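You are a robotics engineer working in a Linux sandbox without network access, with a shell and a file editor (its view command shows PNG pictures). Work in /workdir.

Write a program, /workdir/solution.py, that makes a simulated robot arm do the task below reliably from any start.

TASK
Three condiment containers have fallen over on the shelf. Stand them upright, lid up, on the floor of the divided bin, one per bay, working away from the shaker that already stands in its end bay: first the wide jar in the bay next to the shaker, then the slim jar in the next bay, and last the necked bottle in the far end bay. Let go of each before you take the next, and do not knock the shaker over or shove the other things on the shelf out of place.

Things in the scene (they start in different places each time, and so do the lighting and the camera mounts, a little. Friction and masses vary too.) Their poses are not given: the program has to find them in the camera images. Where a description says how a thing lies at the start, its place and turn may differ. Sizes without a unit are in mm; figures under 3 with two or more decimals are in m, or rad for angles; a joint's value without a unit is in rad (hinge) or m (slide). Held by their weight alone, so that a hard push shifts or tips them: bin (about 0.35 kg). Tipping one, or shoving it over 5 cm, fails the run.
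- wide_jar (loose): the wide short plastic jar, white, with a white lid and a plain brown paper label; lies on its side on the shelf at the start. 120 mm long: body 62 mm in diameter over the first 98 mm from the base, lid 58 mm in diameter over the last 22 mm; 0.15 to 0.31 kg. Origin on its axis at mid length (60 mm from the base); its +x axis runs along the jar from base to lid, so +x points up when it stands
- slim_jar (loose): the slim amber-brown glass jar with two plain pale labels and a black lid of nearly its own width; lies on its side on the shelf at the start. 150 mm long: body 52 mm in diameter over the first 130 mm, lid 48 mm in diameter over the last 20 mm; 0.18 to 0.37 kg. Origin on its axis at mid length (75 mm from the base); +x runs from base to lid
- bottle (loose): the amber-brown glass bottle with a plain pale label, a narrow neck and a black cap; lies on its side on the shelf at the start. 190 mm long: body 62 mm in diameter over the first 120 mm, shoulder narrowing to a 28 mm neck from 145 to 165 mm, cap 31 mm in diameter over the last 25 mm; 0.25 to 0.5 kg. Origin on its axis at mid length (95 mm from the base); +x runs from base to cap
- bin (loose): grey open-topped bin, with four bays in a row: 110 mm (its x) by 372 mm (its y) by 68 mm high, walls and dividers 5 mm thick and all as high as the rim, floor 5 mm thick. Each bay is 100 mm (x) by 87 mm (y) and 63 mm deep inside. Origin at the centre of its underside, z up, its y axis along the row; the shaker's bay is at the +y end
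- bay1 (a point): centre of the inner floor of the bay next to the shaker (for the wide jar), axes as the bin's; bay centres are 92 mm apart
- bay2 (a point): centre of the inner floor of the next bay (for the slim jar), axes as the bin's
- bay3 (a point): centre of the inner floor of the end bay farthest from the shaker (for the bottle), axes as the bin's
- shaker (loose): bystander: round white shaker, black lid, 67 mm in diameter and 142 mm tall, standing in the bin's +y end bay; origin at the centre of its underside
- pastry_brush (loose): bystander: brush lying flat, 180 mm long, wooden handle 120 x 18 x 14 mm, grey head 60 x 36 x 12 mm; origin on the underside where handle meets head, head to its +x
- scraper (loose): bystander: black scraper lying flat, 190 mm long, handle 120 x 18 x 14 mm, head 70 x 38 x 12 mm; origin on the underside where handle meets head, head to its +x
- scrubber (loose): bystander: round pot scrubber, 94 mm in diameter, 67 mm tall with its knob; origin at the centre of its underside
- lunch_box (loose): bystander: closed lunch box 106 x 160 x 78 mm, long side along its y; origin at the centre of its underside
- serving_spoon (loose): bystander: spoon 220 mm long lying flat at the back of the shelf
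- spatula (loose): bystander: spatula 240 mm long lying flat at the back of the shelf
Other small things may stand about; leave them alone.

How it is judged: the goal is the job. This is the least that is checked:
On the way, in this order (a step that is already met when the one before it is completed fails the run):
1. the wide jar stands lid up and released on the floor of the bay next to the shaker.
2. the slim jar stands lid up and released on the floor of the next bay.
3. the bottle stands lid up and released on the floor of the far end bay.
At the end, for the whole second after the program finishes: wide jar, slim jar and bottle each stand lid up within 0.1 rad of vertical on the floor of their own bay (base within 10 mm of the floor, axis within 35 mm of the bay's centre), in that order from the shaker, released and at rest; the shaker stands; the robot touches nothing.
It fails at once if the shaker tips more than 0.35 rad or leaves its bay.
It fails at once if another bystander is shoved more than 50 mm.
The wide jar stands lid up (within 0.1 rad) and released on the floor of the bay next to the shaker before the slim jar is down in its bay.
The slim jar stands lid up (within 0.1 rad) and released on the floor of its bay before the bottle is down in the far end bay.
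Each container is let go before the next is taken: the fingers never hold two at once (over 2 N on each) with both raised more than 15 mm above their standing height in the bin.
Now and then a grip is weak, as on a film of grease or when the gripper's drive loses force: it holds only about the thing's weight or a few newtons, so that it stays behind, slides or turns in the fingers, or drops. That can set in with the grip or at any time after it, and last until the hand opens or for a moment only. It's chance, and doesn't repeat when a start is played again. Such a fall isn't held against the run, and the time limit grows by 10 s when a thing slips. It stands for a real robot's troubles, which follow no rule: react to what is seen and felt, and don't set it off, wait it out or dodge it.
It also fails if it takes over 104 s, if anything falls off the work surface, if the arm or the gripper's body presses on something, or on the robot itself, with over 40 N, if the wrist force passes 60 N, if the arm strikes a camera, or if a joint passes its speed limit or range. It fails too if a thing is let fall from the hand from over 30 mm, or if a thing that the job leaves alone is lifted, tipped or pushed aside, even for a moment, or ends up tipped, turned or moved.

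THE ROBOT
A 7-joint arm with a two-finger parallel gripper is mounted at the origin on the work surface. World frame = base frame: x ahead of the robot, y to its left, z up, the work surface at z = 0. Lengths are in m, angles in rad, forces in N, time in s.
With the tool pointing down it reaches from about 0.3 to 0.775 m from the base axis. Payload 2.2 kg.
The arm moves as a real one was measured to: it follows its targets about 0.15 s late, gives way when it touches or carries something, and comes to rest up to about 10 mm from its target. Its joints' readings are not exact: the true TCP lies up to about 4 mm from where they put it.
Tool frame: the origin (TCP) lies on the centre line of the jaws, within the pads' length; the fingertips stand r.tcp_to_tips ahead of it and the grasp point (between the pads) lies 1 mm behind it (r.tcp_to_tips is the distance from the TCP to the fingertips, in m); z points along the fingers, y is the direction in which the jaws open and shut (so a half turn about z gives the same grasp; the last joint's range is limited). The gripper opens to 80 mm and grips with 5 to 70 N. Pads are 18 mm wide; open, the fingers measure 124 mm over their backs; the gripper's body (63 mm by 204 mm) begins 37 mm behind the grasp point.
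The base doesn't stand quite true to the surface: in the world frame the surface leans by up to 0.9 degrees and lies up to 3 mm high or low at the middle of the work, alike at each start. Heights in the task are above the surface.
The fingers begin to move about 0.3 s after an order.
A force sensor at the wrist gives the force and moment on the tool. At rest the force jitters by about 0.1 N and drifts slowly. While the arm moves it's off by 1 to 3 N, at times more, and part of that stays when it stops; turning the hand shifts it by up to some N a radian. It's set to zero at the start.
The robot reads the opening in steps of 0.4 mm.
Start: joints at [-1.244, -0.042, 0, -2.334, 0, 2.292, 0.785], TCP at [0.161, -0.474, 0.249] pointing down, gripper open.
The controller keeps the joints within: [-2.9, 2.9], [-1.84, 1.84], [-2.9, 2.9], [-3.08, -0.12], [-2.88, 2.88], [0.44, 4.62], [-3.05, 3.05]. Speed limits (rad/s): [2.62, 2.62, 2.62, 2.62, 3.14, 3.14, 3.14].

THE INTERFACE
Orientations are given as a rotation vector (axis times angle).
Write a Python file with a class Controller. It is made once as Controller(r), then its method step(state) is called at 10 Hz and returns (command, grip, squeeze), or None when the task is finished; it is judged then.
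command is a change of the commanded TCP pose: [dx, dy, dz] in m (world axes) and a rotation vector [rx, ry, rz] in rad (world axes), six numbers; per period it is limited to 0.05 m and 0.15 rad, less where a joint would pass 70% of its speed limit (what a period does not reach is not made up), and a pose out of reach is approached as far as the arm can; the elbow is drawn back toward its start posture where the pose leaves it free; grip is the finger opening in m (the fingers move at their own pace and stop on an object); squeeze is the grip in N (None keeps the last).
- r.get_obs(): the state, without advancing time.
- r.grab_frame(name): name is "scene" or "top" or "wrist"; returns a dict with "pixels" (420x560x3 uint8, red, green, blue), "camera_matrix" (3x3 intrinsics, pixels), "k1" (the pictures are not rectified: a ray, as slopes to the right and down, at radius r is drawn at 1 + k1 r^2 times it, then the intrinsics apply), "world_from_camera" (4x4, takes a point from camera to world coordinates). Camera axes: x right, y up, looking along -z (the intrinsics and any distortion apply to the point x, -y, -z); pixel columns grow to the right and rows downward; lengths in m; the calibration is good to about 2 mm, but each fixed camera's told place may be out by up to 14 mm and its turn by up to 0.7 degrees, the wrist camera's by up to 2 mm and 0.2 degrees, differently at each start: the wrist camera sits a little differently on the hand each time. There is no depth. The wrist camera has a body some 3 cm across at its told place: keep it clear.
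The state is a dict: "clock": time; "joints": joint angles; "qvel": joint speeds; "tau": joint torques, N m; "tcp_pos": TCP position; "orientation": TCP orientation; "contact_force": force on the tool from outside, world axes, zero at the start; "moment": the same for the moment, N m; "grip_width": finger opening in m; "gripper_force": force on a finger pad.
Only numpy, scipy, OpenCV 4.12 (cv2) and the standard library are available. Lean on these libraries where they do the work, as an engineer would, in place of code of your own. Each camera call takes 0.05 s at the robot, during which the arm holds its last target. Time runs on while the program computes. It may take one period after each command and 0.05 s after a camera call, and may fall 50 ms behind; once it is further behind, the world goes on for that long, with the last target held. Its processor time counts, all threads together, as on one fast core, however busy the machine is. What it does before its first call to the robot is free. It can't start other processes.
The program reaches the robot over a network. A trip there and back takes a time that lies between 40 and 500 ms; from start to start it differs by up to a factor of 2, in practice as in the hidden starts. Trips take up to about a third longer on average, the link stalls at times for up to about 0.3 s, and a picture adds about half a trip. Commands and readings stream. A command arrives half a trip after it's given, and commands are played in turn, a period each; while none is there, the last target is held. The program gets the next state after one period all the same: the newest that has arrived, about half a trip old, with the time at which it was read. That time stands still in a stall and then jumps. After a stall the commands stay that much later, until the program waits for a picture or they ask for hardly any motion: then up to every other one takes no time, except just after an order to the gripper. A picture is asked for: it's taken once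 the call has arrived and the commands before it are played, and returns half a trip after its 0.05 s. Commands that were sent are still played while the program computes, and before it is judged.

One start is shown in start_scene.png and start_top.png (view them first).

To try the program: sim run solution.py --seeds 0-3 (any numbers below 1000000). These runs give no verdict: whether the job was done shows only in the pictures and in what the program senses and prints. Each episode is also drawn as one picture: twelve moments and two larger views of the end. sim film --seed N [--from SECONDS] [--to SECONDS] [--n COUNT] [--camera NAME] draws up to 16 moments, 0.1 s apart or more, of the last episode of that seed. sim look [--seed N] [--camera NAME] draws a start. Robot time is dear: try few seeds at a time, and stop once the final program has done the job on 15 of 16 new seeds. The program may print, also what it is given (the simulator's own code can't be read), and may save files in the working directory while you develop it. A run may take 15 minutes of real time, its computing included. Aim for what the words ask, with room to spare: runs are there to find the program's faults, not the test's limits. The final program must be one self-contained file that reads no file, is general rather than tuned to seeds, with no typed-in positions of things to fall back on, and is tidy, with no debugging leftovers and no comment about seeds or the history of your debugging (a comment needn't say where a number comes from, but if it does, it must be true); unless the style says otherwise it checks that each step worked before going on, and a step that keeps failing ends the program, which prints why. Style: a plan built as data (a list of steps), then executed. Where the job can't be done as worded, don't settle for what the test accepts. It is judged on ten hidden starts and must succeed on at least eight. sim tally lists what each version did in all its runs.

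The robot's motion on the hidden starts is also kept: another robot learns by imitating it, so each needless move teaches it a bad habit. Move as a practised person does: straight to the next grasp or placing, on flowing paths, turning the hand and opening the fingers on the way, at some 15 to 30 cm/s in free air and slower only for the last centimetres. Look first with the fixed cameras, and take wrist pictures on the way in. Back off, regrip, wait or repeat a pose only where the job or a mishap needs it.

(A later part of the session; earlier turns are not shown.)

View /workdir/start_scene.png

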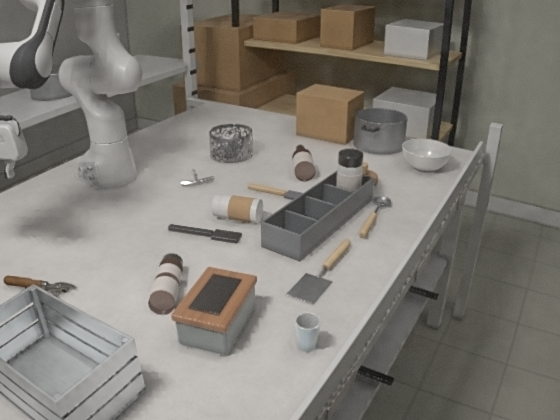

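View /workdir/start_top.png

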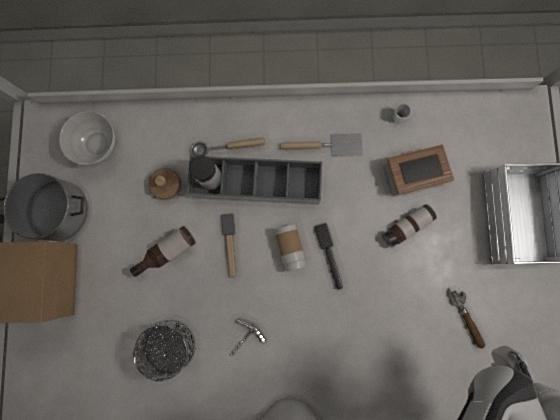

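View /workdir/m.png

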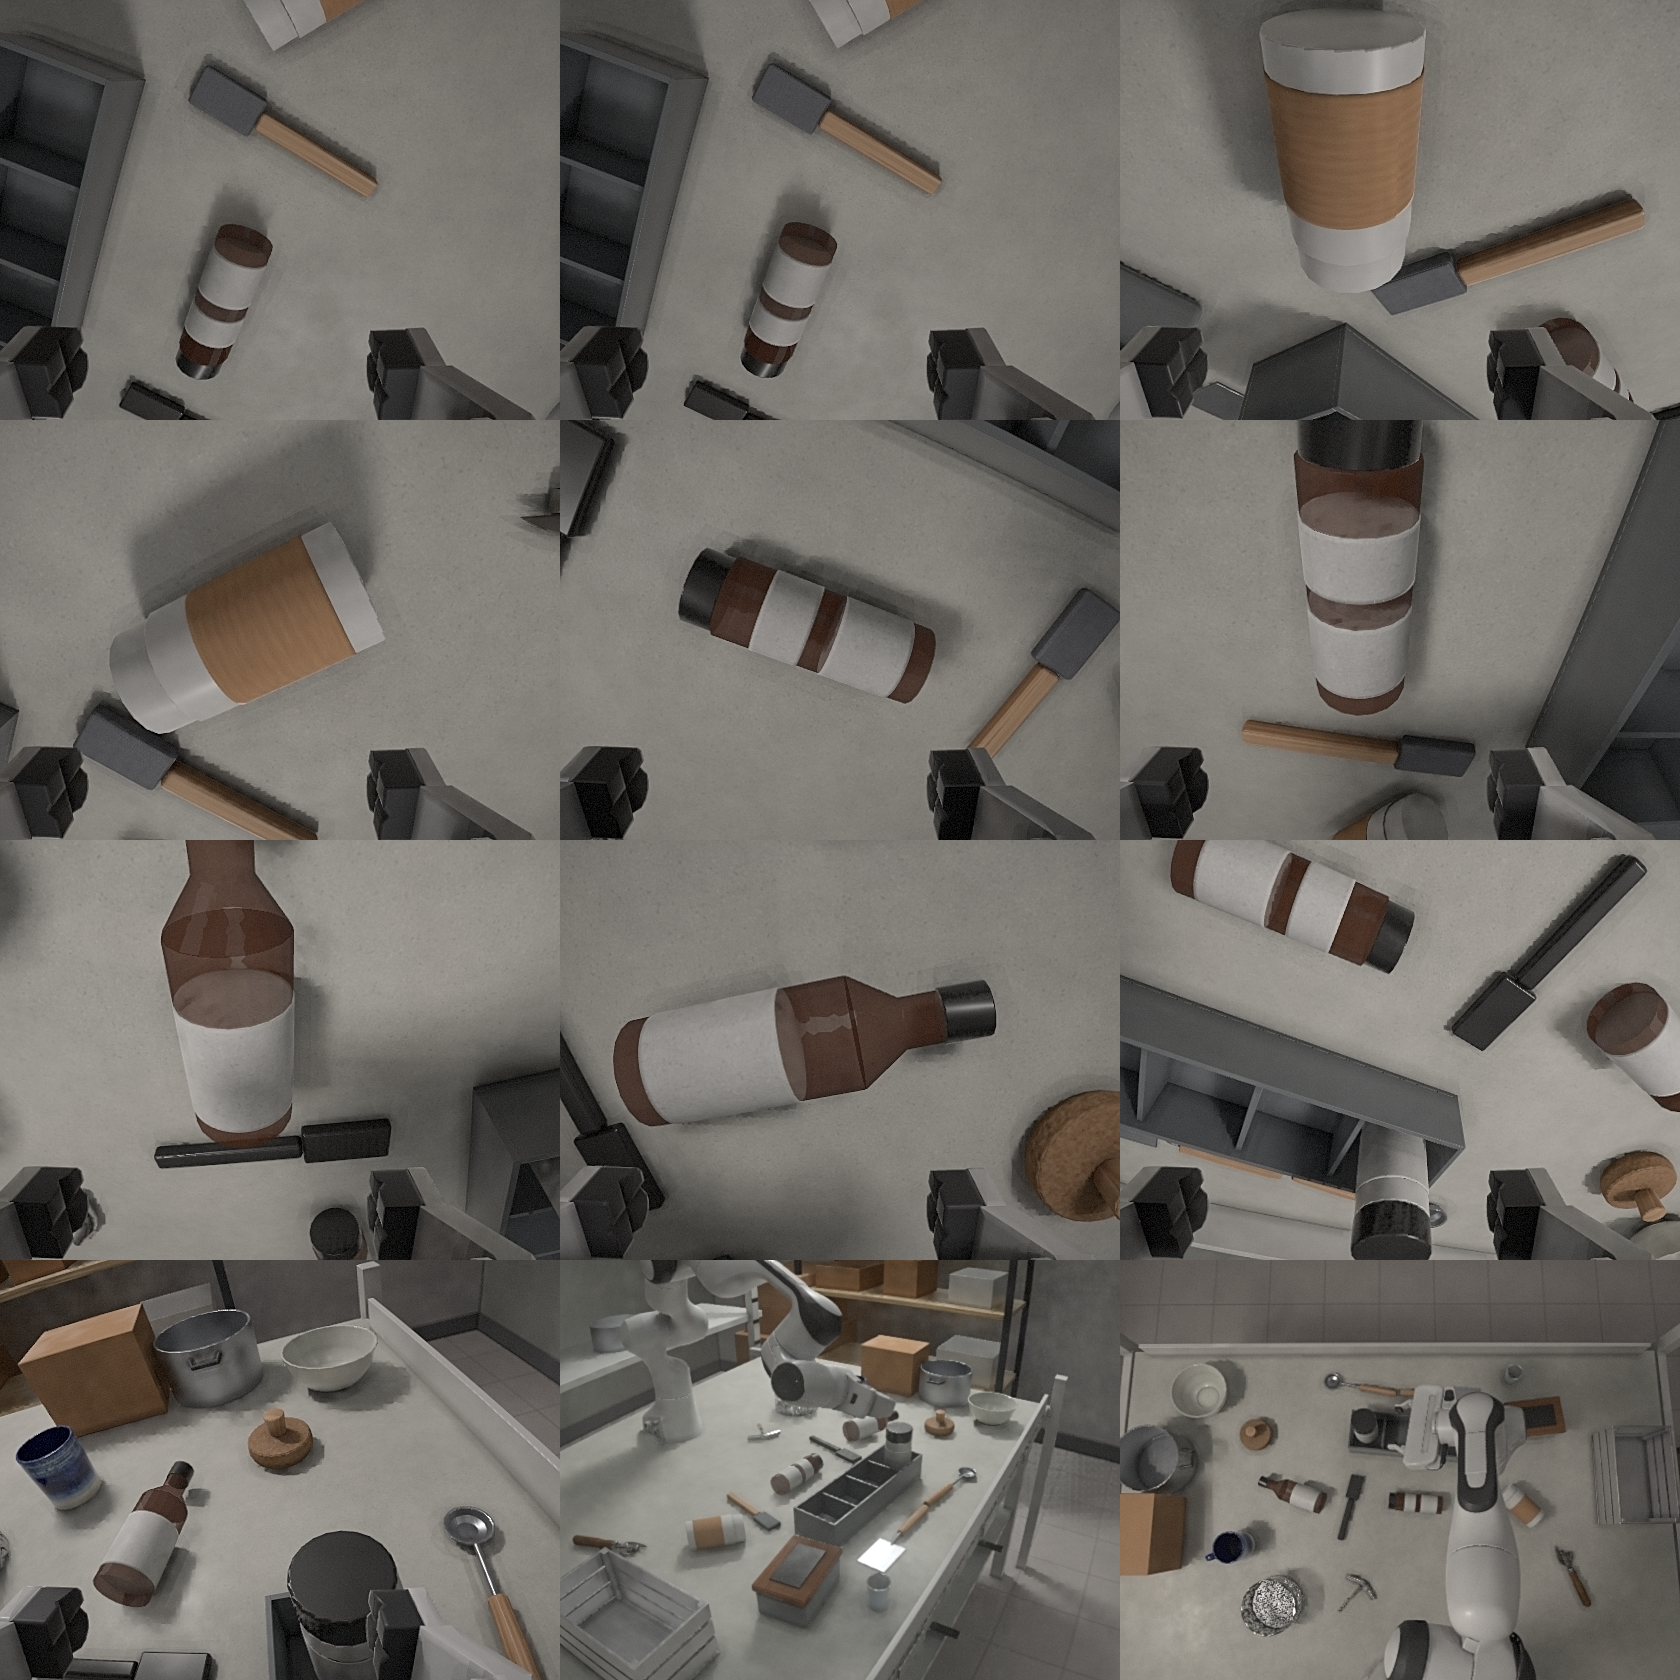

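```bash
cd /workdir; cat > ikfit.py <<'E'
import pickle,numpy as np
from scipy.spatial.transform import Rotation as R
np.set_printoptions(precision=3,suppress=True,linewidth=200)
log,fr=pickle.load(open('/workdir/data/probe2.pkl','rb'))
DH=[(0,.333,0),(0,0,-np.pi/2),(0,.316,np.pi/2),(.0825,0,np.pi/2),(-.0825,.384,-np.pi/2),(0,0,np.pi/2),(.088,0,np.pi/2)]
def fk(q):
    T=np.eye(4);Z=[];O=[]
    for (a,d,al),t in zip(DH,q):
        c,s,ca,sa=np.cos(t),np.sin(t),np.cos(al),np.sin(al)
        T=T@np.array([[c,-s,0,a],[s*ca,c*ca,-sa,-d*sa],[s*sa,c*sa,ca,d*ca],[0,0,0,1]]);Z.append(T[:3,2]);O.append(T[:3,3])
    p=T[:3,3]+T[:3,2]*.2104;Rm=T[:3,:3]@R.from_euler('z',-np.pi/4).as_matrix()
    Z=np.array(Z);return p,Rm,np.vstack([np.cross(Z,p-np.array(O)).T,Z.T])
for st,_,_ in log[::40]:
    p,Rm,J=fk(st['joints']);print(Rm.T@(st['tcp_pos']-p)*1000,(R.from_matrix(Rm).inv()*R.from_rotvec(st['orientation'])).as_rotvec())
q0=np.array([-1.244,-0.042,0,-2.334,0,2.292,0.785])
Q=np.array([l[0]['joints'] for l in log])
def sim(w,g,cap):
    q=q0.copy();out=[]
    for st,p,rv in log[:185]:
        qs=q.copy()
        for it in range(2):
            pp,Rm,J=fk(q);e=np.r_[p-pp,R.from_matrix(R.from_rotvec(rv).as_matrix()@Rm.T).as_rotvec()]
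            Ji=np.linalg.pinv(J);q=q+Ji@e
            if it==0:
                n=(np.eye(7)-Ji@J)@(w*(q0-q))*g
                q=q+n*min(1,cap/(np.abs(n).max()+1e-9))
        out.append(q)
    return np.array(out)
for w in ([1]*7,[0,1,1,1,1,1,0],[0,0,1,0,0,0,0],[0,1,1,1,1,1,1],[0,0,1,0,1,0,0],[1,1,1,1,1,1,0]):
  for g,cap in((.03,1),(.06,1),(.1,1),(.2,1),(.1,.01),(.5,.01),(.3,.02)):
    o=sim(np.array(w),g,cap);print(w,g,cap,np.sqrt(((o[:-4]-Q[4:185])**2).mean(0)))
E
python3 ikfit.py
```

```text
[-0.  -0.   0.8] [ 0. -0.  0.]
[-0.  -0.   0.8] [ 0. -0.  0.]
[-0.  -0.   0.8] [ 0. -0.  0.]
[0.  0.  0.8] [-0.  0.  0.]
[0.  0.  0.8] [-0.  0.  0.]
[-0.   0.   0.8] [-0. -0.  0.]
[0.  0.  0.8] [-0.  0.  0.]
[1, 1, 1, 1, 1, 1, 1] 0.03 1 [0.598 0.172 0.603 0.028 0.294 0.067 0.188]
[1, 1, 1, 1, 1, 1, 1] 0.06 1 [0.585 0.179 0.589 0.029 0.294 0.069 0.189]
[1, 1, 1, 1, 1, 1, 1] 0.1 1 [0.576 0.191 0.581 0.029 0.303 0.073 0.195]
[1, 1, 1, 1, 1, 1, 1] 0.2 1 [0.569 0.205 0.574 0.03  0.316 0.08  0.203]
[1, 1, 1, 1, 1, 1, 1] 0.1 0.01 [0.594 0.152 0.596 0.028 0.262 0.058 0.168]
[1, 1, 1, 1, 1, 1, 1] 0.5 0.01 [0.587 0.157 0.588 0.027 0.268 0.057 0.172]
[1, 1, 1, 1, 1, 1, 1] 0.3 0.02 [0.583 0.164 0.585 0.028 0.276 0.06  0.178]
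[0, 1, 1, 1, 1, 1, 0] 0.03 1 [0.144 0.024 0.152 0.027 0.062 0.034 0.046]
[0, 1, 1, 1, 1, 1, 0] 0.06 1 [0.017 0.021 0.019 0.027 0.02  0.032 0.037]
[0, 1, 1, 1, 1, 1, 0] 0.1 1 [0.066 0.021 0.066 0.027 0.033 0.031 0.045]
[0, 1, 1, 1, 1, 1, 0] 0.2 1 [0.136 0.022 0.137 0.027 0.05  0.031 0.055]
[0, 1, 1, 1, 1, 1, 0] 0.1 0.01 [0.044 0.021 0.043 0.027 0.027 0.031 0.042]
[0, 1, 1, 1, 1, 1, 0] 0.5 0.01 [0.104 0.022 0.105 0.027 0.046 0.031 0.053]
[0, 1, 1, 1, 1, 1, 0] 0.3 0.02 [0.159 0.022 0.16  0.026 0.057 0.032 0.059]
[0, 0, 1, 0, 0, 0, 0] 0.03 1 [0.204 0.028 0.215 0.027 0.092 0.035 0.063]
[0, 0, 1, 0, 0, 0, 0] 0.06 1 [0.077 0.021 0.083 0.027 0.037 0.032 0.041]
[0, 0, 1, 0, 0, 0, 0] 0.1 1 [0.062 0.021 0.062 0.027 0.026 0.031 0.043]
[0, 0, 1, 0, 0, 0, 0] 0.2 1 [0.113 0.022 0.111 0.027 0.037 0.031 0.05 ]
[0, 0, 1, 0, 0, 0, 0] 0.1 0.01 [0.05  0.021 0.051 0.027 0.024 0.031 0.041]
[0, 0, 1, 0, 0, 0, 0] 0.5 0.01 [0.088 0.021 0.087 0.027 0.036 0.031 0.05 ]
[0, 0, 1, 0, 0, 0, 0] 0.3 0.02 [0.132 0.022 0.131 0.027 0.042 0.031 0.053]
[0, 1, 1, 1, 1, 1, 1] 0.03 1 [0.188 0.026 0.197 0.027 0.08  0.033 0.061]
[0, 1, 1, 1, 1, 1, 1] 0.06 1 [0.129 0.021 0.135 0.027 0.052 0.03  0.053]
[0, 1, 1, 1, 1, 1, 1] 0.1 1 [0.137 0.021 0.141 0.027 0.054 0.03  0.056]
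[0, 1, 1, 1, 1, 1, 1] 0.2 1 [0.171 0.021 0.174 0.027 0.064 0.029 0.061]
[0, 1, 1, 1, 1, 1, 1] 0.1 0.01 [0.147 0.021 0.152 0.026 0.06  0.029 0.061]
[0, 1, 1, 1, 1, 1, 1] 0.5 0.01 [0.187 0.021 0.193 0.026 0.074 0.028 0.069]
[0, 1, 1, 1, 1, 1, 1] 0.3 0.02 [0.194 0.021 0.199 0.026 0.075 0.028 0.068]
[0, 0, 1, 0, 1, 0, 0] 0.03 1 [0.163 0.025 0.172 0.027 0.071 0.035 0.05 ]
[0, 0, 1, 0, 1, 0, 0] 0.06 1 [0.027 0.021 0.03  0.027 0.022 0.031 0.035]
[0, 0, 1, 0, 1, 0, 0] 0.1 1 [0.061 0.021 0.06  0.027 0.03  0.031 0.043]
[0, 0, 1, 0, 1, 0, 0] 0.2 1 [0.134 0.022 0.135 0.027 0.049 0.031 0.053]
[0, 0, 1, 0, 1, 0, 0] 0.1 0.01 [0.038 0.021 0.037 0.027 0.026 0.031 0.041]
[0, 0, 1, 0, 1, 0, 0] 0.5 0.01 [0.102 0.022 0.103 0.027 0.045 0.031 0.053]
[0, 0, 1, 0, 1, 0, 0] 0.3 0.02 [0.159 0.022 0.16  0.026 0.056 0.032 0.058]
[1, 1, 1, 1, 1, 1, 0] 0.03 1 [0.42  0.067 0.441 0.028 0.197 0.056 0.124]
[1, 1, 1, 1, 1, 1, 0] 0.06 1 [0.372 0.055 0.391 0.028 0.172 0.051 0.107]
[1, 1, 1, 1, 1, 1, 0] 0.1 1 [0.351 0.05  0.369 0.028 0.16  0.049 0.101]
[1, 1, 1, 1, 1, 1, 0] 0.2 1 [0.336 0.047 0.353 0.028 0.152 0.048 0.096]
[1, 1, 1, 1, 1, 1, 0] 0.1 0.01 [0.354 0.051 0.371 0.028 0.163 0.049 0.102]
[1, 1, 1, 1, 1, 1, 0] 0.5 0.01 [0.334 0.047 0.351 0.028 0.152 0.047 0.097]
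[1, 1, 1, 1, 1, 1, 0] 0.3 0.02 [0.332 0.046 0.349 0.028 0.149 0.047 0.095]
```

```bash
cd /workdir; mkdir -p parts; cat > parts/a_head.py <<'E'
"""Stand three fallen condiment containers upright in the bays of a divided bin.

The job is the list PLAN; Controller executes it step by step and checks each step.

Seeing:   banded models of the containers and a wire model of the bin are found by colour in
          the fixed cameras and then fitted to edges, most exactly in the wrist camera.
Handling: a container is gripped across its body near the lid with the hand leaning a little
          toward the lid, and is turned upright on the way to its bay. Grasp, placing and route
          are chosen by clearance from the other things and by the arm's joint ranges.
"""
import itertools
from collections import deque, namedtuple
from dataclasses import dataclass
from functools import cached_property

import cv2
import numpy as np
from scipy.interpolate import BSpline
from scipy.spatial.transform import Rotation

cv2.setNumThreads(1)

X, Y, Z = np.eye(3)


# ---------------------------------------------------------------- the things and the job

@dataclass(frozen=True)
class Container:
    """A solid of revolution about its x axis, with its origin at the centre of its base."""
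    name: str
    bands: tuple        # (from, to, radius at from, radius at to, colour), from base to lid
    grip_at: float      # where the pads go, measured from the base

    @property
    def length(self):
        return self.bands[-1][1]

    @property
    def radius(self):
        return self.bands[0][2]

    def radius_at(self, along):
        stations = [s for band in self.bands for s in band[:2]]
        radii = [r for band in self.bands for r in band[2:4]]
        return np.interp(along, stations, radii, left=0.0, right=0.0)


WIDE_JAR = Container("wide jar", (
    (0.000, 0.014, 0.031, 0.031, "pale"),
    (0.014, 0.074, 0.031, 0.031, "tan"),
    (0.074, 0.098, 0.031, 0.031, "pale"),
    (0.098, 0.120, 0.029, 0.029, "pale")), grip_at=0.091)
SLIM_JAR = Container("slim jar", (
    (0.000, 0.012, 0.026, 0.026, "amber"),
    (0.012, 0.060, 0.026, 0.026, "pale"),
    (0.060, 0.073, 0.026, 0.026, "amber"),
    (0.073, 0.105, 0.026, 0.026, "pale"),
    (0.105, 0.130, 0.026, 0.026, "amber"),
    (0.130, 0.150, 0.024, 0.024, "black")), grip_at=0.116)
BOTTLE = Container("bottle", (
    (0.000, 0.014, 0.031, 0.031, "amber"),
    (0.014, 0.090, 0.031, 0.031, "pale"),
    (0.090, 0.120, 0.031, 0.031, "amber"),
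    (0.120, 0.145, 0.031, 0.014, "amber"),
    (0.145, 0.165, 0.014, 0.014, "amber"),
    (0.165, 0.190, 0.0155, 0.0155, "black")), grip_at=0.104)
CONTAINERS = (WIDE_JAR, SLIM_JAR, BOTTLE)

BIN_HALF = np.array([0.055, 0.186])
BAY_HALF = np.array([0.050, 0.0435])
BIN_HEIGHT, BIN_FLOOR = 0.068, 0.005
BAY_Y = (0.138, 0.046, -0.046, -0.138)      # bay 0 holds the shaker
SHAKER_RADIUS, SHAKER_HEIGHT = 0.0335, 0.142

E
cat > parts/b_vision.py <<'E'

# ---------------------------------------------------------------- geometry

def unit(v):
    return v / (np.linalg.norm(v, axis=-1, keepdims=True) + 1e-12)


def frame(rotation, position):
    """The 4x4 pose made of a rotation matrix and a position."""
    pose = np.eye(4)
    pose[:3, :3], pose[:3, 3] = rotation, position
    return pose


def carry(pose, points):
    """Points given in the frame `pose`, in its parent's coordinates."""
    return points @ pose[:3, :3].T + pose[:3, 3]


def about(axis, angle):
    return Rotation.from_rotvec(np.asarray(axis) * angle).as_matrix()


def axis_frame(base, axis):
    """A container's pose from its base and axis, with its y axis level."""
    side = unit(np.cross(Z, axis)) if abs(axis[2]) < 0.9999 else Y
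    side = unit(side - axis * (side @ axis))
    return frame(np.column_stack([axis, side, np.cross(axis, side)]), base)


def heading(v):
    return np.arctan2(v[1], v[0])


def ramp(x, low, high):
    return np.clip((x - low) / (high - low), 0.0, 1.0)


# ---------------------------------------------------------------- pictures

# Typical (log red/green, log green/blue, log brightness) of each surface relative to the table.
LOOKS = {"table": (0.0, 0.0, -0.1), "pale": (0.0, 0.0, -0.1), "tan": (0.28, 0.28, -0.2),
         "amber": (0.45, 0.15, -0.9), "black": (0.0, 0.0, -1.1), "bin": (0.0, -0.03, -0.8)}
LOOK_WEIGHTS = np.array([1.5, 1.5, 1.0])
MASKS = ("table", "pale", "tan", "amber", "black")


class View:
    """One picture with its calibration, and its colours relative to the table's."""

    def __init__(self, shot):
        self.pose = np.array(shot["world_from_camera"], float)
        self.eye = self.pose[:3, 3]
        self.matrix, self.k1 = np.array(shot["camera_matrix"], float), shot["k1"]
        rgb = cv2.GaussianBlur(shot["pixels"].astype(np.float32), (0, 0), 0.6) + 4
        self.size = np.array(rgb.shape[1::-1])
        middle = rgb[100:340:4, 90:470:4].reshape(-1, 3)
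        rgb /= np.median(middle[middle[:, 1] >= np.percentile(middle[:, 1], 30)], axis=0)
        log = cv2.log(rgb)
        self.looks = cv2.merge([log[..., 0] - log[..., 1], log[..., 1] - log[..., 2],
                                cv2.transform(rgb, np.array([[0.3, 0.59, 0.11]]))])

    @cached_property
    def masks(self):
        """How well each pixel fits each colour in MASKS, from 0 to 1."""
        red, yellow, light = cv2.split(self.looks)
        warm = ramp(red, 0.07, 0.17)
        return np.stack([1 - warm,
                         (1 - warm) * ramp(light, 0.45, 0.7),
                         warm * ramp(yellow, 0.08, 0.16) * ramp(light, 0.3, 0.45),
                         warm * ramp(light, 0.95, 0.7),
                         (1 - 0.7 * warm) * ramp(light, 0.7, 0.45)])

    def project(self, points):
        """Pixels of world points; those behind the camera land outside the picture."""
        local = (points - self.eye) @ self.pose[:3, :3]
        slope = local[..., :2] * (1, -1) / np.maximum(-local[..., 2:], 1e-3)
        squared = np.minimum(slope[..., :1] ** 2 + slope[..., 1:] ** 2, 1.2)
        return slope * (1 + self.k1 * squared) * self.matrix[0, 0] + self.matrix[:2, 2]

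    def shows(self, pixels, border=2):
        return ((pixels >= border) & (pixels < self.size - 1 - border)).all(axis=-1)

    def at_height(self, pixels, z):
        """World points where the rays through the pixels reach the height(s) z."""
        slope = cv2.undistortPoints(np.asarray(pixels, float).reshape(-1, 1, 2), self.matrix,
                                    np.array([self.k1, 0, 0, 0])).reshape(-1, 2)
        ray = np.column_stack([slope * (1, -1), -np.ones(len(slope))]) @ self.pose[:3, :3].T
        return self.eye + ray * ((z - self.eye[2]) / ray[:, 2])[:, None]

    def sample(self, image, pixels):
        return cv2.remap(image, pixels.astype(np.float32), None, cv2.INTER_LINEAR,
                         borderMode=cv2.BORDER_REPLICATE)


# ---------------------------------------------------------------- fitting models to edges

# Points on a model's edges, in its frame: the edge's direction, a direction that leads across
# it, and the change of colour expected in crossing (zero: a change of brightness either way).
Edges = namedtuple("Edges", "points along across change")
Fit = namedtuple("Fit", "pose score seen")


def edge_run(points, along, across, inner, outer):
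    change = unit((np.array(LOOKS[outer]) - LOOKS[inner]) * LOOK_WEIGHTS)
    return np.stack(np.broadcast_arrays(points, along, across, change))


def container_edges(thing, eye):
    """The outline and band borders of a container as seen from `eye` (in its frame)."""
    distance = max(np.hypot(eye[1], eye[2]), 1e-6)
    facing = np.array([0, eye[1], eye[2]]) / distance
    side = np.cross(X, facing)

    def radial(angle):
        return np.outer(np.cos(angle), facing) + np.outer(np.sin(angle), side)

    def ring(at, radius, angle, across, inner, outer):
        out = radial(angle)
        return edge_run(at * X + radius * out, np.cross(X, out),
                        out if across is None else across, inner, outer)

    def limb(radius, slope=0.0, at=0.0):
        return np.arccos(np.clip((radius + slope * (eye[0] - at)) / distance, -1, 1))

    runs, arc = [], np.linspace(-0.8, 0.8, 11)
    for start, end, r0, r1, colour in thing.bands:
        at = np.linspace(start + 0.003, end - 0.003, max(2, round((end - start) / 0.005)))
        slope = (r1 - r0) / (end - start)
        radius = r0 + slope * (at - start)
        angle = limb(radius, slope, at)
        if 0 < angle[0] < np.pi:
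            for out in (radial(angle), radial(-angle)):
                runs.append(edge_run(np.outer(at, X) + radius[:, None] * out, X + slope * out,
                                     out, colour, "table"))
    for below, above in zip(thing.bands, thing.bands[1:]):
        radius = above[2] if eye[0] > above[0] else below[3]
        if (below[4] != above[4] or below[3] != above[2]) and radius < distance:
            runs.append(ring(above[0], radius, arc * limb(radius), X, below[4], above[4]))
    for at, radius, colour, sign in ((0.0, thing.radius, thing.bands[0][4], -1),
                                     (thing.length, *thing.bands[-1][3:], 1)):
        if sign * (eye[0] - at) > 0:
            far = np.pi + np.linspace(-0.9, 0.9, 17) * (np.pi - limb(radius))
            runs.append(ring(at, radius, far, None, colour, "table"))
        elif radius < distance:
            runs.append(ring(at, radius, arc * limb(radius), sign * X, colour, "table"))
    edges = np.concatenate(runs, axis=1)
    sight = edges[0, :, None] + unit(eye - edges[0])[:, None] * np.arange(1, 12)[:, None] * 0.008
    hidden = np.hypot(sight[..., 1], sight[..., 2]) < thing.radius_at(sight[..., 0]) - 0.001
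    return Edges(*edges[:, ~hidden.any(axis=1)])


def bin_edges(eye):
    """The bin's outline and the mouths of its bays as seen from `eye` (in its frame)."""
    def line(a, b, across, inner, outer):
        count = round(np.linalg.norm(b - a) / 0.008)
        return edge_run(np.linspace(a, b, count + 2)[1:-1], unit(b - a), across, inner, outer)

    runs, rim = [], BIN_HEIGHT * Z
    for normal in (X, Y, -X, -Y):
        along = np.cross(Z, normal)
        middle, half = normal * (abs(normal[:2]) @ BIN_HALF), along * (abs(along[:2]) @ BIN_HALF)
        if (eye - middle) @ normal > 0.08 * (eye[2] - BIN_HEIGHT):
            runs.append(line(middle - half, middle + half, normal, "bin", "table"))
            runs.append(line(middle - half + rim, middle + half + rim, normal, "bin", "bin"))
        else:
            runs.append(line(middle - half + rim, middle + half + rim, normal, "bin", "table"))
        middle, half = normal * (abs(normal[:2]) @ BAY_HALF), along * (abs(along[:2]) @ BAY_HALF)
        for y in BAY_Y[1:]:
            centre = middle + y * Y + rim
            runs.append(line(centre - half, centre + half, normal, "black", "bin"))
    return Edges(*np.concatenate(runs, axis=1))


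def find_edges(view, edges, pose, reach, hides):
    """Searches up to `reach` pixels across each model edge.

    Returns the edge points, the pixels' change across the edge per metre that the points move,
    the offset in pixels to the edge that was found, and its strength from 0 to 1.
    """
    points = carry(pose, edges.points)
    pixels = view.project(points)
    keep = view.shows(pixels, 3) & ~hides(view, points)
    if not keep.any():
        return np.zeros((0, 3)), np.zeros((0, 3)), np.zeros(0), np.zeros(0)
    points, pixels, change = points[keep], pixels[keep], edges.change[keep]
    slopes = (view.project(points[:, None] + 1e-4 * np.eye(3)) - pixels[:, None]) / 1e-4
    along, across = (np.einsum("ni,nij->nj", v[keep] @ pose[:3, :3].T, slopes)
                     for v in (edges.along, edges.across))
    normal = unit(along[:, ::-1] * (1, -1))
    normal *= np.where((normal * across).sum(axis=1) < 0, -1, 1)[:, None]

    steps = np.arange(-reach - 3, reach + 4)
    profile = view.sample(view.looks, pixels[:, None] + normal[:, None] * steps[:, None])
    profile[..., 2] /= profile[..., 2].mean(axis=1, keepdims=True)
    jump = (profile[:, 3:-1] - profile[:, 1:-3] + 0.5 * (profile[:, 4:] - profile[:, :-4]))
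    jump = jump * LOOK_WEIGHTS / 1.5
    response = np.where(change.any(axis=1)[:, None], np.einsum("nkc,nc->nk", jump, change),
                        1.5 * abs(jump[..., 2]))
    nearness = np.exp(-0.5 * (steps[3:-3] / (0.8 * reach + 0.5)) ** 2)
    best = np.argmax(np.tanh(response[:, 1:-1] / 0.4) * nearness, axis=1) + 1
    left, peak, right = (response[np.arange(len(best)), best + k] for k in (-1, 0, 1))
    vertex = np.clip(0.5 * (left - right) / np.minimum(left + right - 2 * peak, -1e-6), -1, 1)
    return (points, np.einsum("nij,nj->ni", slopes, normal), steps[2:-2][best] + vertex,
            ramp(peak, 0.02, 0.22))


def nothing_hidden(view, points):
    return np.zeros(len(points), bool)


def fit_edges(model, guess, views, spread, reach, pivot=np.zeros(3), axes=np.eye(3),
              hides=nothing_hidden):
    """Moves a model from the pose `guess` until its edges lie on those in the pictures.

    `spread` is how far the guess may be out: three shifts and three turns about the model's
    point `pivot`, along `axes`. `reach` is the first search's width in metres.
    """
    twist, centre = np.zeros(6), carry(guess, pivot)
    pose, prior = guess, np.diag(1 / np.square(spread))
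    for shrink in (1.0, 1.0, 0.6, 0.35, 0.2, 0.1, 0.0):
        rows, offsets, strengths, scales = [], [], [], []
        for view in views:
            per_metre = view.matrix[0, 0] / np.linalg.norm(centre - view.eye)
            width = int(np.clip(reach * shrink * per_metre, 2, 40))
            edges = model(carry(np.linalg.inv(pose), view.eye))
            points, slope, offset, strength = find_edges(view, edges, pose, width, hides)
            lever = points - carry(pose, pivot)
            rows.append(np.hstack([slope @ axes, np.cross(lever, slope) @ axes]))
            offsets.append(offset)
            strengths.append(strength)
            scales.append(np.full(len(offset), 0.3 + 0.25 * width))
        rows, offset, strength, scale = map(np.concatenate, (rows, offsets, strengths, scales))
        step = np.zeros(6)
        for loosen in (3.0, 1.5, 1.0):
            weight = strength / (1 + ((offset - rows @ step) / (scale * loosen)) ** 2) ** 2
            weighted = rows.T * weight / (2 * scale) ** 2
            step = np.linalg.solve(weighted @ rows + prior, weighted @ offset - prior @ twist)
        twist += step
        turn = about(axes @ twist[3:], 1.0) @ guess[:3, :3]
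        pose = frame(turn, centre + axes @ twist[:3] - turn @ pivot)
    agreement = strength * np.exp(-0.5 * ((offset - rows @ step) / 1.2) ** 2)
    return Fit(pose, agreement.sum() / max(len(agreement), 20), len(agreement))


def fit_container(thing, guess, views, spread, reach, **options):
    options.setdefault("pivot", thing.length / 2 * X)
    return fit_edges(lambda eye: container_edges(thing, eye), guess, views, spread, reach,
                     **options)


# ---------------------------------------------------------------- finding things by colour

def colour_match(thing, bases, axes, view, hides=nothing_hidden):
    """How well the colours in a picture agree with each of many poses of a container, 0 to 1."""
    groups = []     # (mask, [(along, toward the camera, sideways)])
    for start, end, r0, r1, colour in thing.bands:
        stations = start + (end - start) * np.array([0.2, 0.5, 0.8] if end - start > 0.04 else [0.5])
        groups.append((colour, [(s, thing.radius_at(s) * np.cos(a), thing.radius_at(s) * np.sin(a))
                                for s in stations for a in (-0.8, 0.0, 0.8)]))
    for sign in (-1, 1):
        groups.append(("table", [(s, 0, sign * (thing.radius_at(s) + 0.009))
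                                 for s in np.linspace(0.05, 0.9, 6) * thing.length]))
    facing = view.eye - bases - axes * thing.length / 2
    facing = unit(facing - axes * (facing * axes).sum(axis=1, keepdims=True))
    basis = np.stack([axes, facing, np.cross(axes, facing)], axis=1)
    total = 0.0
    for colour, spots in groups:
        points = bases[:, None] + np.array(spots) @ basis
        pixels = view.project(points)
        value = view.sample(view.masks[MASKS.index(colour)], pixels)
        blind = ~view.shows(pixels) | hides(view, points.reshape(-1, 3)).reshape(value.shape)
        total += np.log(0.05 + 0.95 * np.where(blind, 0.45, value).mean(axis=1))
    return np.exp(total / len(groups))


def in_workspace(points):
    return (points[:, 0] > 0.15) & (np.hypot(points[:, 0], points[:, 1]) < 0.85)


def search_container(thing, views, axes, floors, region, hides=nothing_hidden, keep=6):
    """Poses of a container that fit the colours in the pictures, the best first.

    Its most telling band is put on each spot of that colour in the first view, with each of
    the directions `axes`, resting on each of the heights `floors`.
    """
    view = views[0]
    start, end, radius, _, colour = max(
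        (band for band in thing.bands if band[4] in ("tan", "amber")), key=lambda b: b[1] - b[0])
    stride = max(2, round(0.008 * view.matrix[0, 0] / view.eye[2]))
    spots = np.argwhere(view.masks[MASKS.index(colour), ::stride, ::stride] > 0.6)[:, ::-1] * stride
    if len(spots):
        spots = spots[region(view.at_height(spots, radius))]
    if not len(spots):
        return []
    spots = spots[np.linspace(0, len(spots) - 1, min(len(spots), 30000 // len(axes) // len(floors)),
                              dtype=int)]
    spot, axis, floor = (grid.ravel() for grid in np.meshgrid(
        np.arange(len(spots)), np.arange(len(axes)), floors))
    axes, middle = axes[axis], (start + end) / 2
    height = (floor + thing.radius * np.hypot(axes[:, 0], axes[:, 1]) + middle * axes[:, 2]
              + thing.length * np.maximum(-axes[:, 2], 0))
    bases = view.at_height(spots[spot], height) - axes * middle
    match = colour_match(thing, bases, axes, view, hides)
    order = np.argsort(-match)[:1500]
    bases, axes, match = bases[order], axes[order], match[order]
    for other in views[1:]:
        match = match * np.sqrt(colour_match(thing, bases, axes, other, hides))
    poses = []
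    while len(poses) < keep and match.max() > 0:
        best = np.argmax(match)
        poses.append(axis_frame(bases[best], axes[best]))
        match[(np.linalg.norm(bases - bases[best], axis=1) < 0.035) & (axes @ axes[best] > 0.9)] = 0
    return poses


def judge(thing, fit, views, hides=nothing_hidden):
    """A fit scored by both its edges and its colours."""
    base, axis = fit.pose[None, :3, 3], fit.pose[None, :3, 0]
    match = np.mean([colour_match(thing, base, axis, view, hides)[0] for view in views])
    return fit._replace(score=fit.score * match)


LEVEL_AXES = np.array([about(Z, a) @ X for a in np.radians(np.arange(0, 360, 10))])


def find_lying(thing, top):
    """Fits of a container lying on the table in the top picture, the best first."""
    fits = [judge(thing, fit_container(thing, pose, [top], (0.01, 0.01, 0.002, 0.005, 0.005, 0.2),
                                       0.01), [top])
            for pose in search_container(thing, [top], LEVEL_AXES, [0.0], in_workspace)]
    return sorted(fits, key=lambda fit: -fit.score)


PLAN_CELL = 0.004
PLAN_GRID = np.stack(np.meshgrid(np.arange(0.1, 0.92, PLAN_CELL), np.arange(-0.7, 0.7, PLAN_CELL),
                                 [0.0], indexing="ij"), axis=-1)[:, :, 0]


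def find_bin(top):
    """The bin, as the darkest rectangle of its size in the top picture."""
    dark = ramp(top.sample(top.looks[..., 2], top.project(PLAN_GRID + 0.7 * BIN_HEIGHT * Z)),
                0.85, 0.45)
    inner = np.round(2 * BIN_HALF[::-1] / PLAN_CELL).astype(int)
    size, guesses = dark.shape[::-1], []
    for yaw in np.arange(-0.5, 0.51, 0.05):
        warp = cv2.getRotationMatrix2D((size[0] / 2, size[1] / 2), -np.degrees(yaw), 1.0)
        turned = cv2.warpAffine(dark, warp, size)
        contrast = cv2.blur(turned, tuple(inner)) - 0.8 * cv2.blur(turned, tuple(inner + 10))
        _, value, _, place = cv2.minMaxLoc(contrast)
        cell = cv2.invertAffineTransform(warp) @ (*place, 1)
        guesses.append((value, frame(about(Z, yaw), PLAN_GRID[0, 0] + PLAN_CELL * np.r_[cell[::-1], 0])))
    guess = max(guesses, key=lambda g: g[0])[1]
    return fit_edges(bin_edges, guess, [top], (0.01, 0.01, 0.002, 0.003, 0.003, 0.05), 0.012)

E
cat > tv.py <<'E'
import pickle,time,sys
exec(open('parts/a_head.py').read()+open('parts/b_vision.py').read())
def draw(img,view,model,pose,col=(0,255,0),k=1,off=(0,0)):
    e=model(carry(np.linalg.inv(pose),view.eye))
    for p in view.project(carry(pose,e.points)):
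        if abs(p).max()<5000: cv2.circle(img,tuple(np.round(((p-off+.5)*k-.5)*16).astype(int)),14,col,-1,cv2.LINE_AA,4)
if __name__=='__main__':
    ims=[]
    for s in range(24):
        d=pickle.load(open(f'data/s{s}.pkl','rb'));t=time.process_time()
        v=View(d['top']);b=find_bin(v)
        img=cv2.resize(d['top']['pixels'][120:320,110:460,::-1],None,fx=1.5,fy=1.5,interpolation=cv2.INTER_CUBIC)
        out=f'{s} bin {b.pose[:2,3].round(3)} {heading(b.pose[:,0]):.2f} {b.score:.2f}'
        draw(img,v,bin_edges,b.pose,k=1.5,off=(110,120))
        for c in CONTAINERS:
            f=find_lying(c,v);p=f[0].pose
            rival=[g.score for g in f if np.linalg.norm(g.pose[:3,3]-p[:3,3])>.02]+[0]
            out+=f' | {carry(p,c.length/2*X)[:2].round(2)} {np.degrees(heading(p[:,0])):.0f} {f[0].score:.2f}/{rival[0]:.2f}'
            draw(img,v,lambda e:container_edges(c,e),p,k=1.5,off=(110,120))
        print(out,'%.2f'%(time.process_time()-t));ims.append(img)
    cv2.imwrite('m.png',np.vstack([np.hstack(ims[i:i+4]) for i in range(0,24,4)]))
E
OMP_NUM_THREADS=1 python3 tv.py
```

View /workdir/m.png

```text
0 bin [ 0.677 -0.056] -0.11 0.64 | [ 0.48 -0.35] 46 0.71/0.56 | [ 0.49 -0.05] 84 0.80/0.25 | [0.52 0.3 ] 69 0.78/0.19 0.59
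1 bin [0.602 0.029] 0.06 0.46 | [0.47 0.33] 47 0.61/0.52 | [ 0.43 -0.3 ] 126 0.73/0.19 | [ 0.43 -0.01] 112 0.68/0.17 0.60
2 bin [ 0.677 -0.012] -0.08 0.70 | [0.54 0.02] 98 0.67/0.60 | [ 0.52 -0.36] -156 0.84/0.23 | [0.53 0.29] 67 0.84/0.16 0.66
3 bin [ 0.69  -0.072] -0.06 0.59 | [0.42 0.29] -118 0.63/0.53 | [ 0.48 -0.34] 95 0.75/0.39 | [ 0.54 -0.02] 94 0.83/0.45 0.61
4 bin [ 0.66  -0.059] -0.00 0.59 | [0.52 0.27] -73 0.66/0.51 | [ 0.46 -0.01] -96 0.79/0.15 | [ 0.48 -0.27] 127 0.66/0.18 0.64
5 bin [0.682 0.037] -0.05 0.66 | [0.42 0.36] 119 0.62/0.35 | [ 0.49 -0.03] -96 0.76/0.23 | [ 0.48 -0.32] 63 0.62/0.19 0.54
6 bin [0.624 0.046] 0.10 0.50 | [ 0.44 -0.37] -167 0.55/0.43 | [0.41 0.31] -140 0.65/0.48 | [0.45 0.06] 117 0.68/0.20 0.60
7 bin [0.685 0.06 ] -0.01 0.72 | [ 0.53 -0.04] -142 0.71/0.53 | [0.55 0.25] 114 0.86/0.32 | [ 0.49 -0.35] 71 0.79/0.38 0.63
8 bin [0.63  0.008] 0.03 0.50 | [0.43 0.32] 111 0.62/0.53 | [ 0.48 -0.32] 152 0.76/0.40 | [ 0.45 -0.02] 90 0.82/0.41 0.61
9 bin [ 0.62  -0.038] 0.03 0.58 | [ 0.42 -0.33] 67 0.66/0.56 | [ 0.48 -0.  ] -107 0.87/0.22 | [0.47 0.33] 109 0.70/0.24 0.50
10 bin [ 0.654 -0.001] -0.09 0.52 | [0.47 0.36] 144 0.58/0.56 | [ 0.41 -0.26] -62 0.70/0.13 | [ 0.47 -0.02] 121 0.65/0.14 0.54
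11 bin [0.613 0.009] -0.11 0.62 | [ 0.47 -0.36] -99 0.69/0.53 | [ 0.46 -0.07] 100 0.79/0.20 | [0.4  0.36] 57 0.81/0.16 0.62
12 bin [0.709 0.038] -0.06 0.66 | [0.5  0.37] -162 0.73/0.59 | [ 0.51 -0.05] 172 0.84/0.23 | [ 0.49 -0.34] 58 0.76/0.37 0.59
13 bin [0.664 0.114] -0.05 0.68 | [ 0.46 -0.05] -112 0.65/0.49 | [ 0.54 -0.27] 166 0.64/0.21 | [0.47 0.38] 87 0.59/0.14 0.50
14 bin [0.697 0.026] 0.08 0.59 | [0.5  0.29] 74 0.62/0.50 | [ 0.44 -0.3 ] -178 0.81/0.18 | [0.54 0.07] 73 0.74/0.32 0.59
15 bin [ 0.705 -0.007] -0.09 0.59 | [0.52 0.33] -88 0.50/0.46 | [ 0.67 -0.36] 93 0.12/0.11 | [0.43 0.63] -0 0.15/0.13 0.50
16 bin [0.683 0.034] -0.03 0.70 | [0.43 0.29] -131 0.69/0.55 | [0.45 0.01] -56 0.84/0.17 | [ 0.43 -0.37] 63 0.78/0.30 0.63
17 bin [0.648 0.004] 0.02 0.50 | [ 0.49 -0.02] 128 0.63/0.48 | [0.42 0.34] 159 0.59/0.37 | [ 0.47 -0.35] 66 0.60/0.16 0.51
18 bin [0.69  0.064] -0.11 0.53 | [0.53 0.35] -109 0.67/0.54 | [ 0.49 -0.27] 70 0.75/0.44 | [0.53 0.04] 103 0.72/0.24 0.59
19 bin [0.682 0.026] -0.08 0.71 | [ 0.49 -0.34] 152 0.60/0.49 | [0.42 0.35] -135 0.55/0.11 | [ 0.49 -0.04] 115 0.66/0.21 0.53
20 bin [ 0.671 -0.043] 0.01 0.49 | [ 0.25 -0.53] -21 0.12/0.12 | [ 0.46 -0.07] -108 0.83/0.24 | [0.46 0.35] 76 0.81/0.17 0.59
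21 bin [0.64  0.021] -0.09 0.57 | [ 0.42 -0.37] -136 0.69/0.51 | [0.48 0.05] -114 0.69/0.34 | [0.51 0.34] 76 0.53/0.25 0.53
22 bin [ 0.663 -0.028] 0.02 0.68 | [ 0.52 -0.34] 70 0.65/0.54 | [0.42 0.31] -105 0.80/0.21 | [ 0.48 -0.01] 117 0.81/0.45 0.61
23 bin [0.712 0.018] -0.08 0.64 | [ 0.51 -0.35] 138 0.63/0.56 | [ 0.49 -0.01] 140 0.77/0.21 | [0.47 0.27] 102 0.76/0.28 0.64
```

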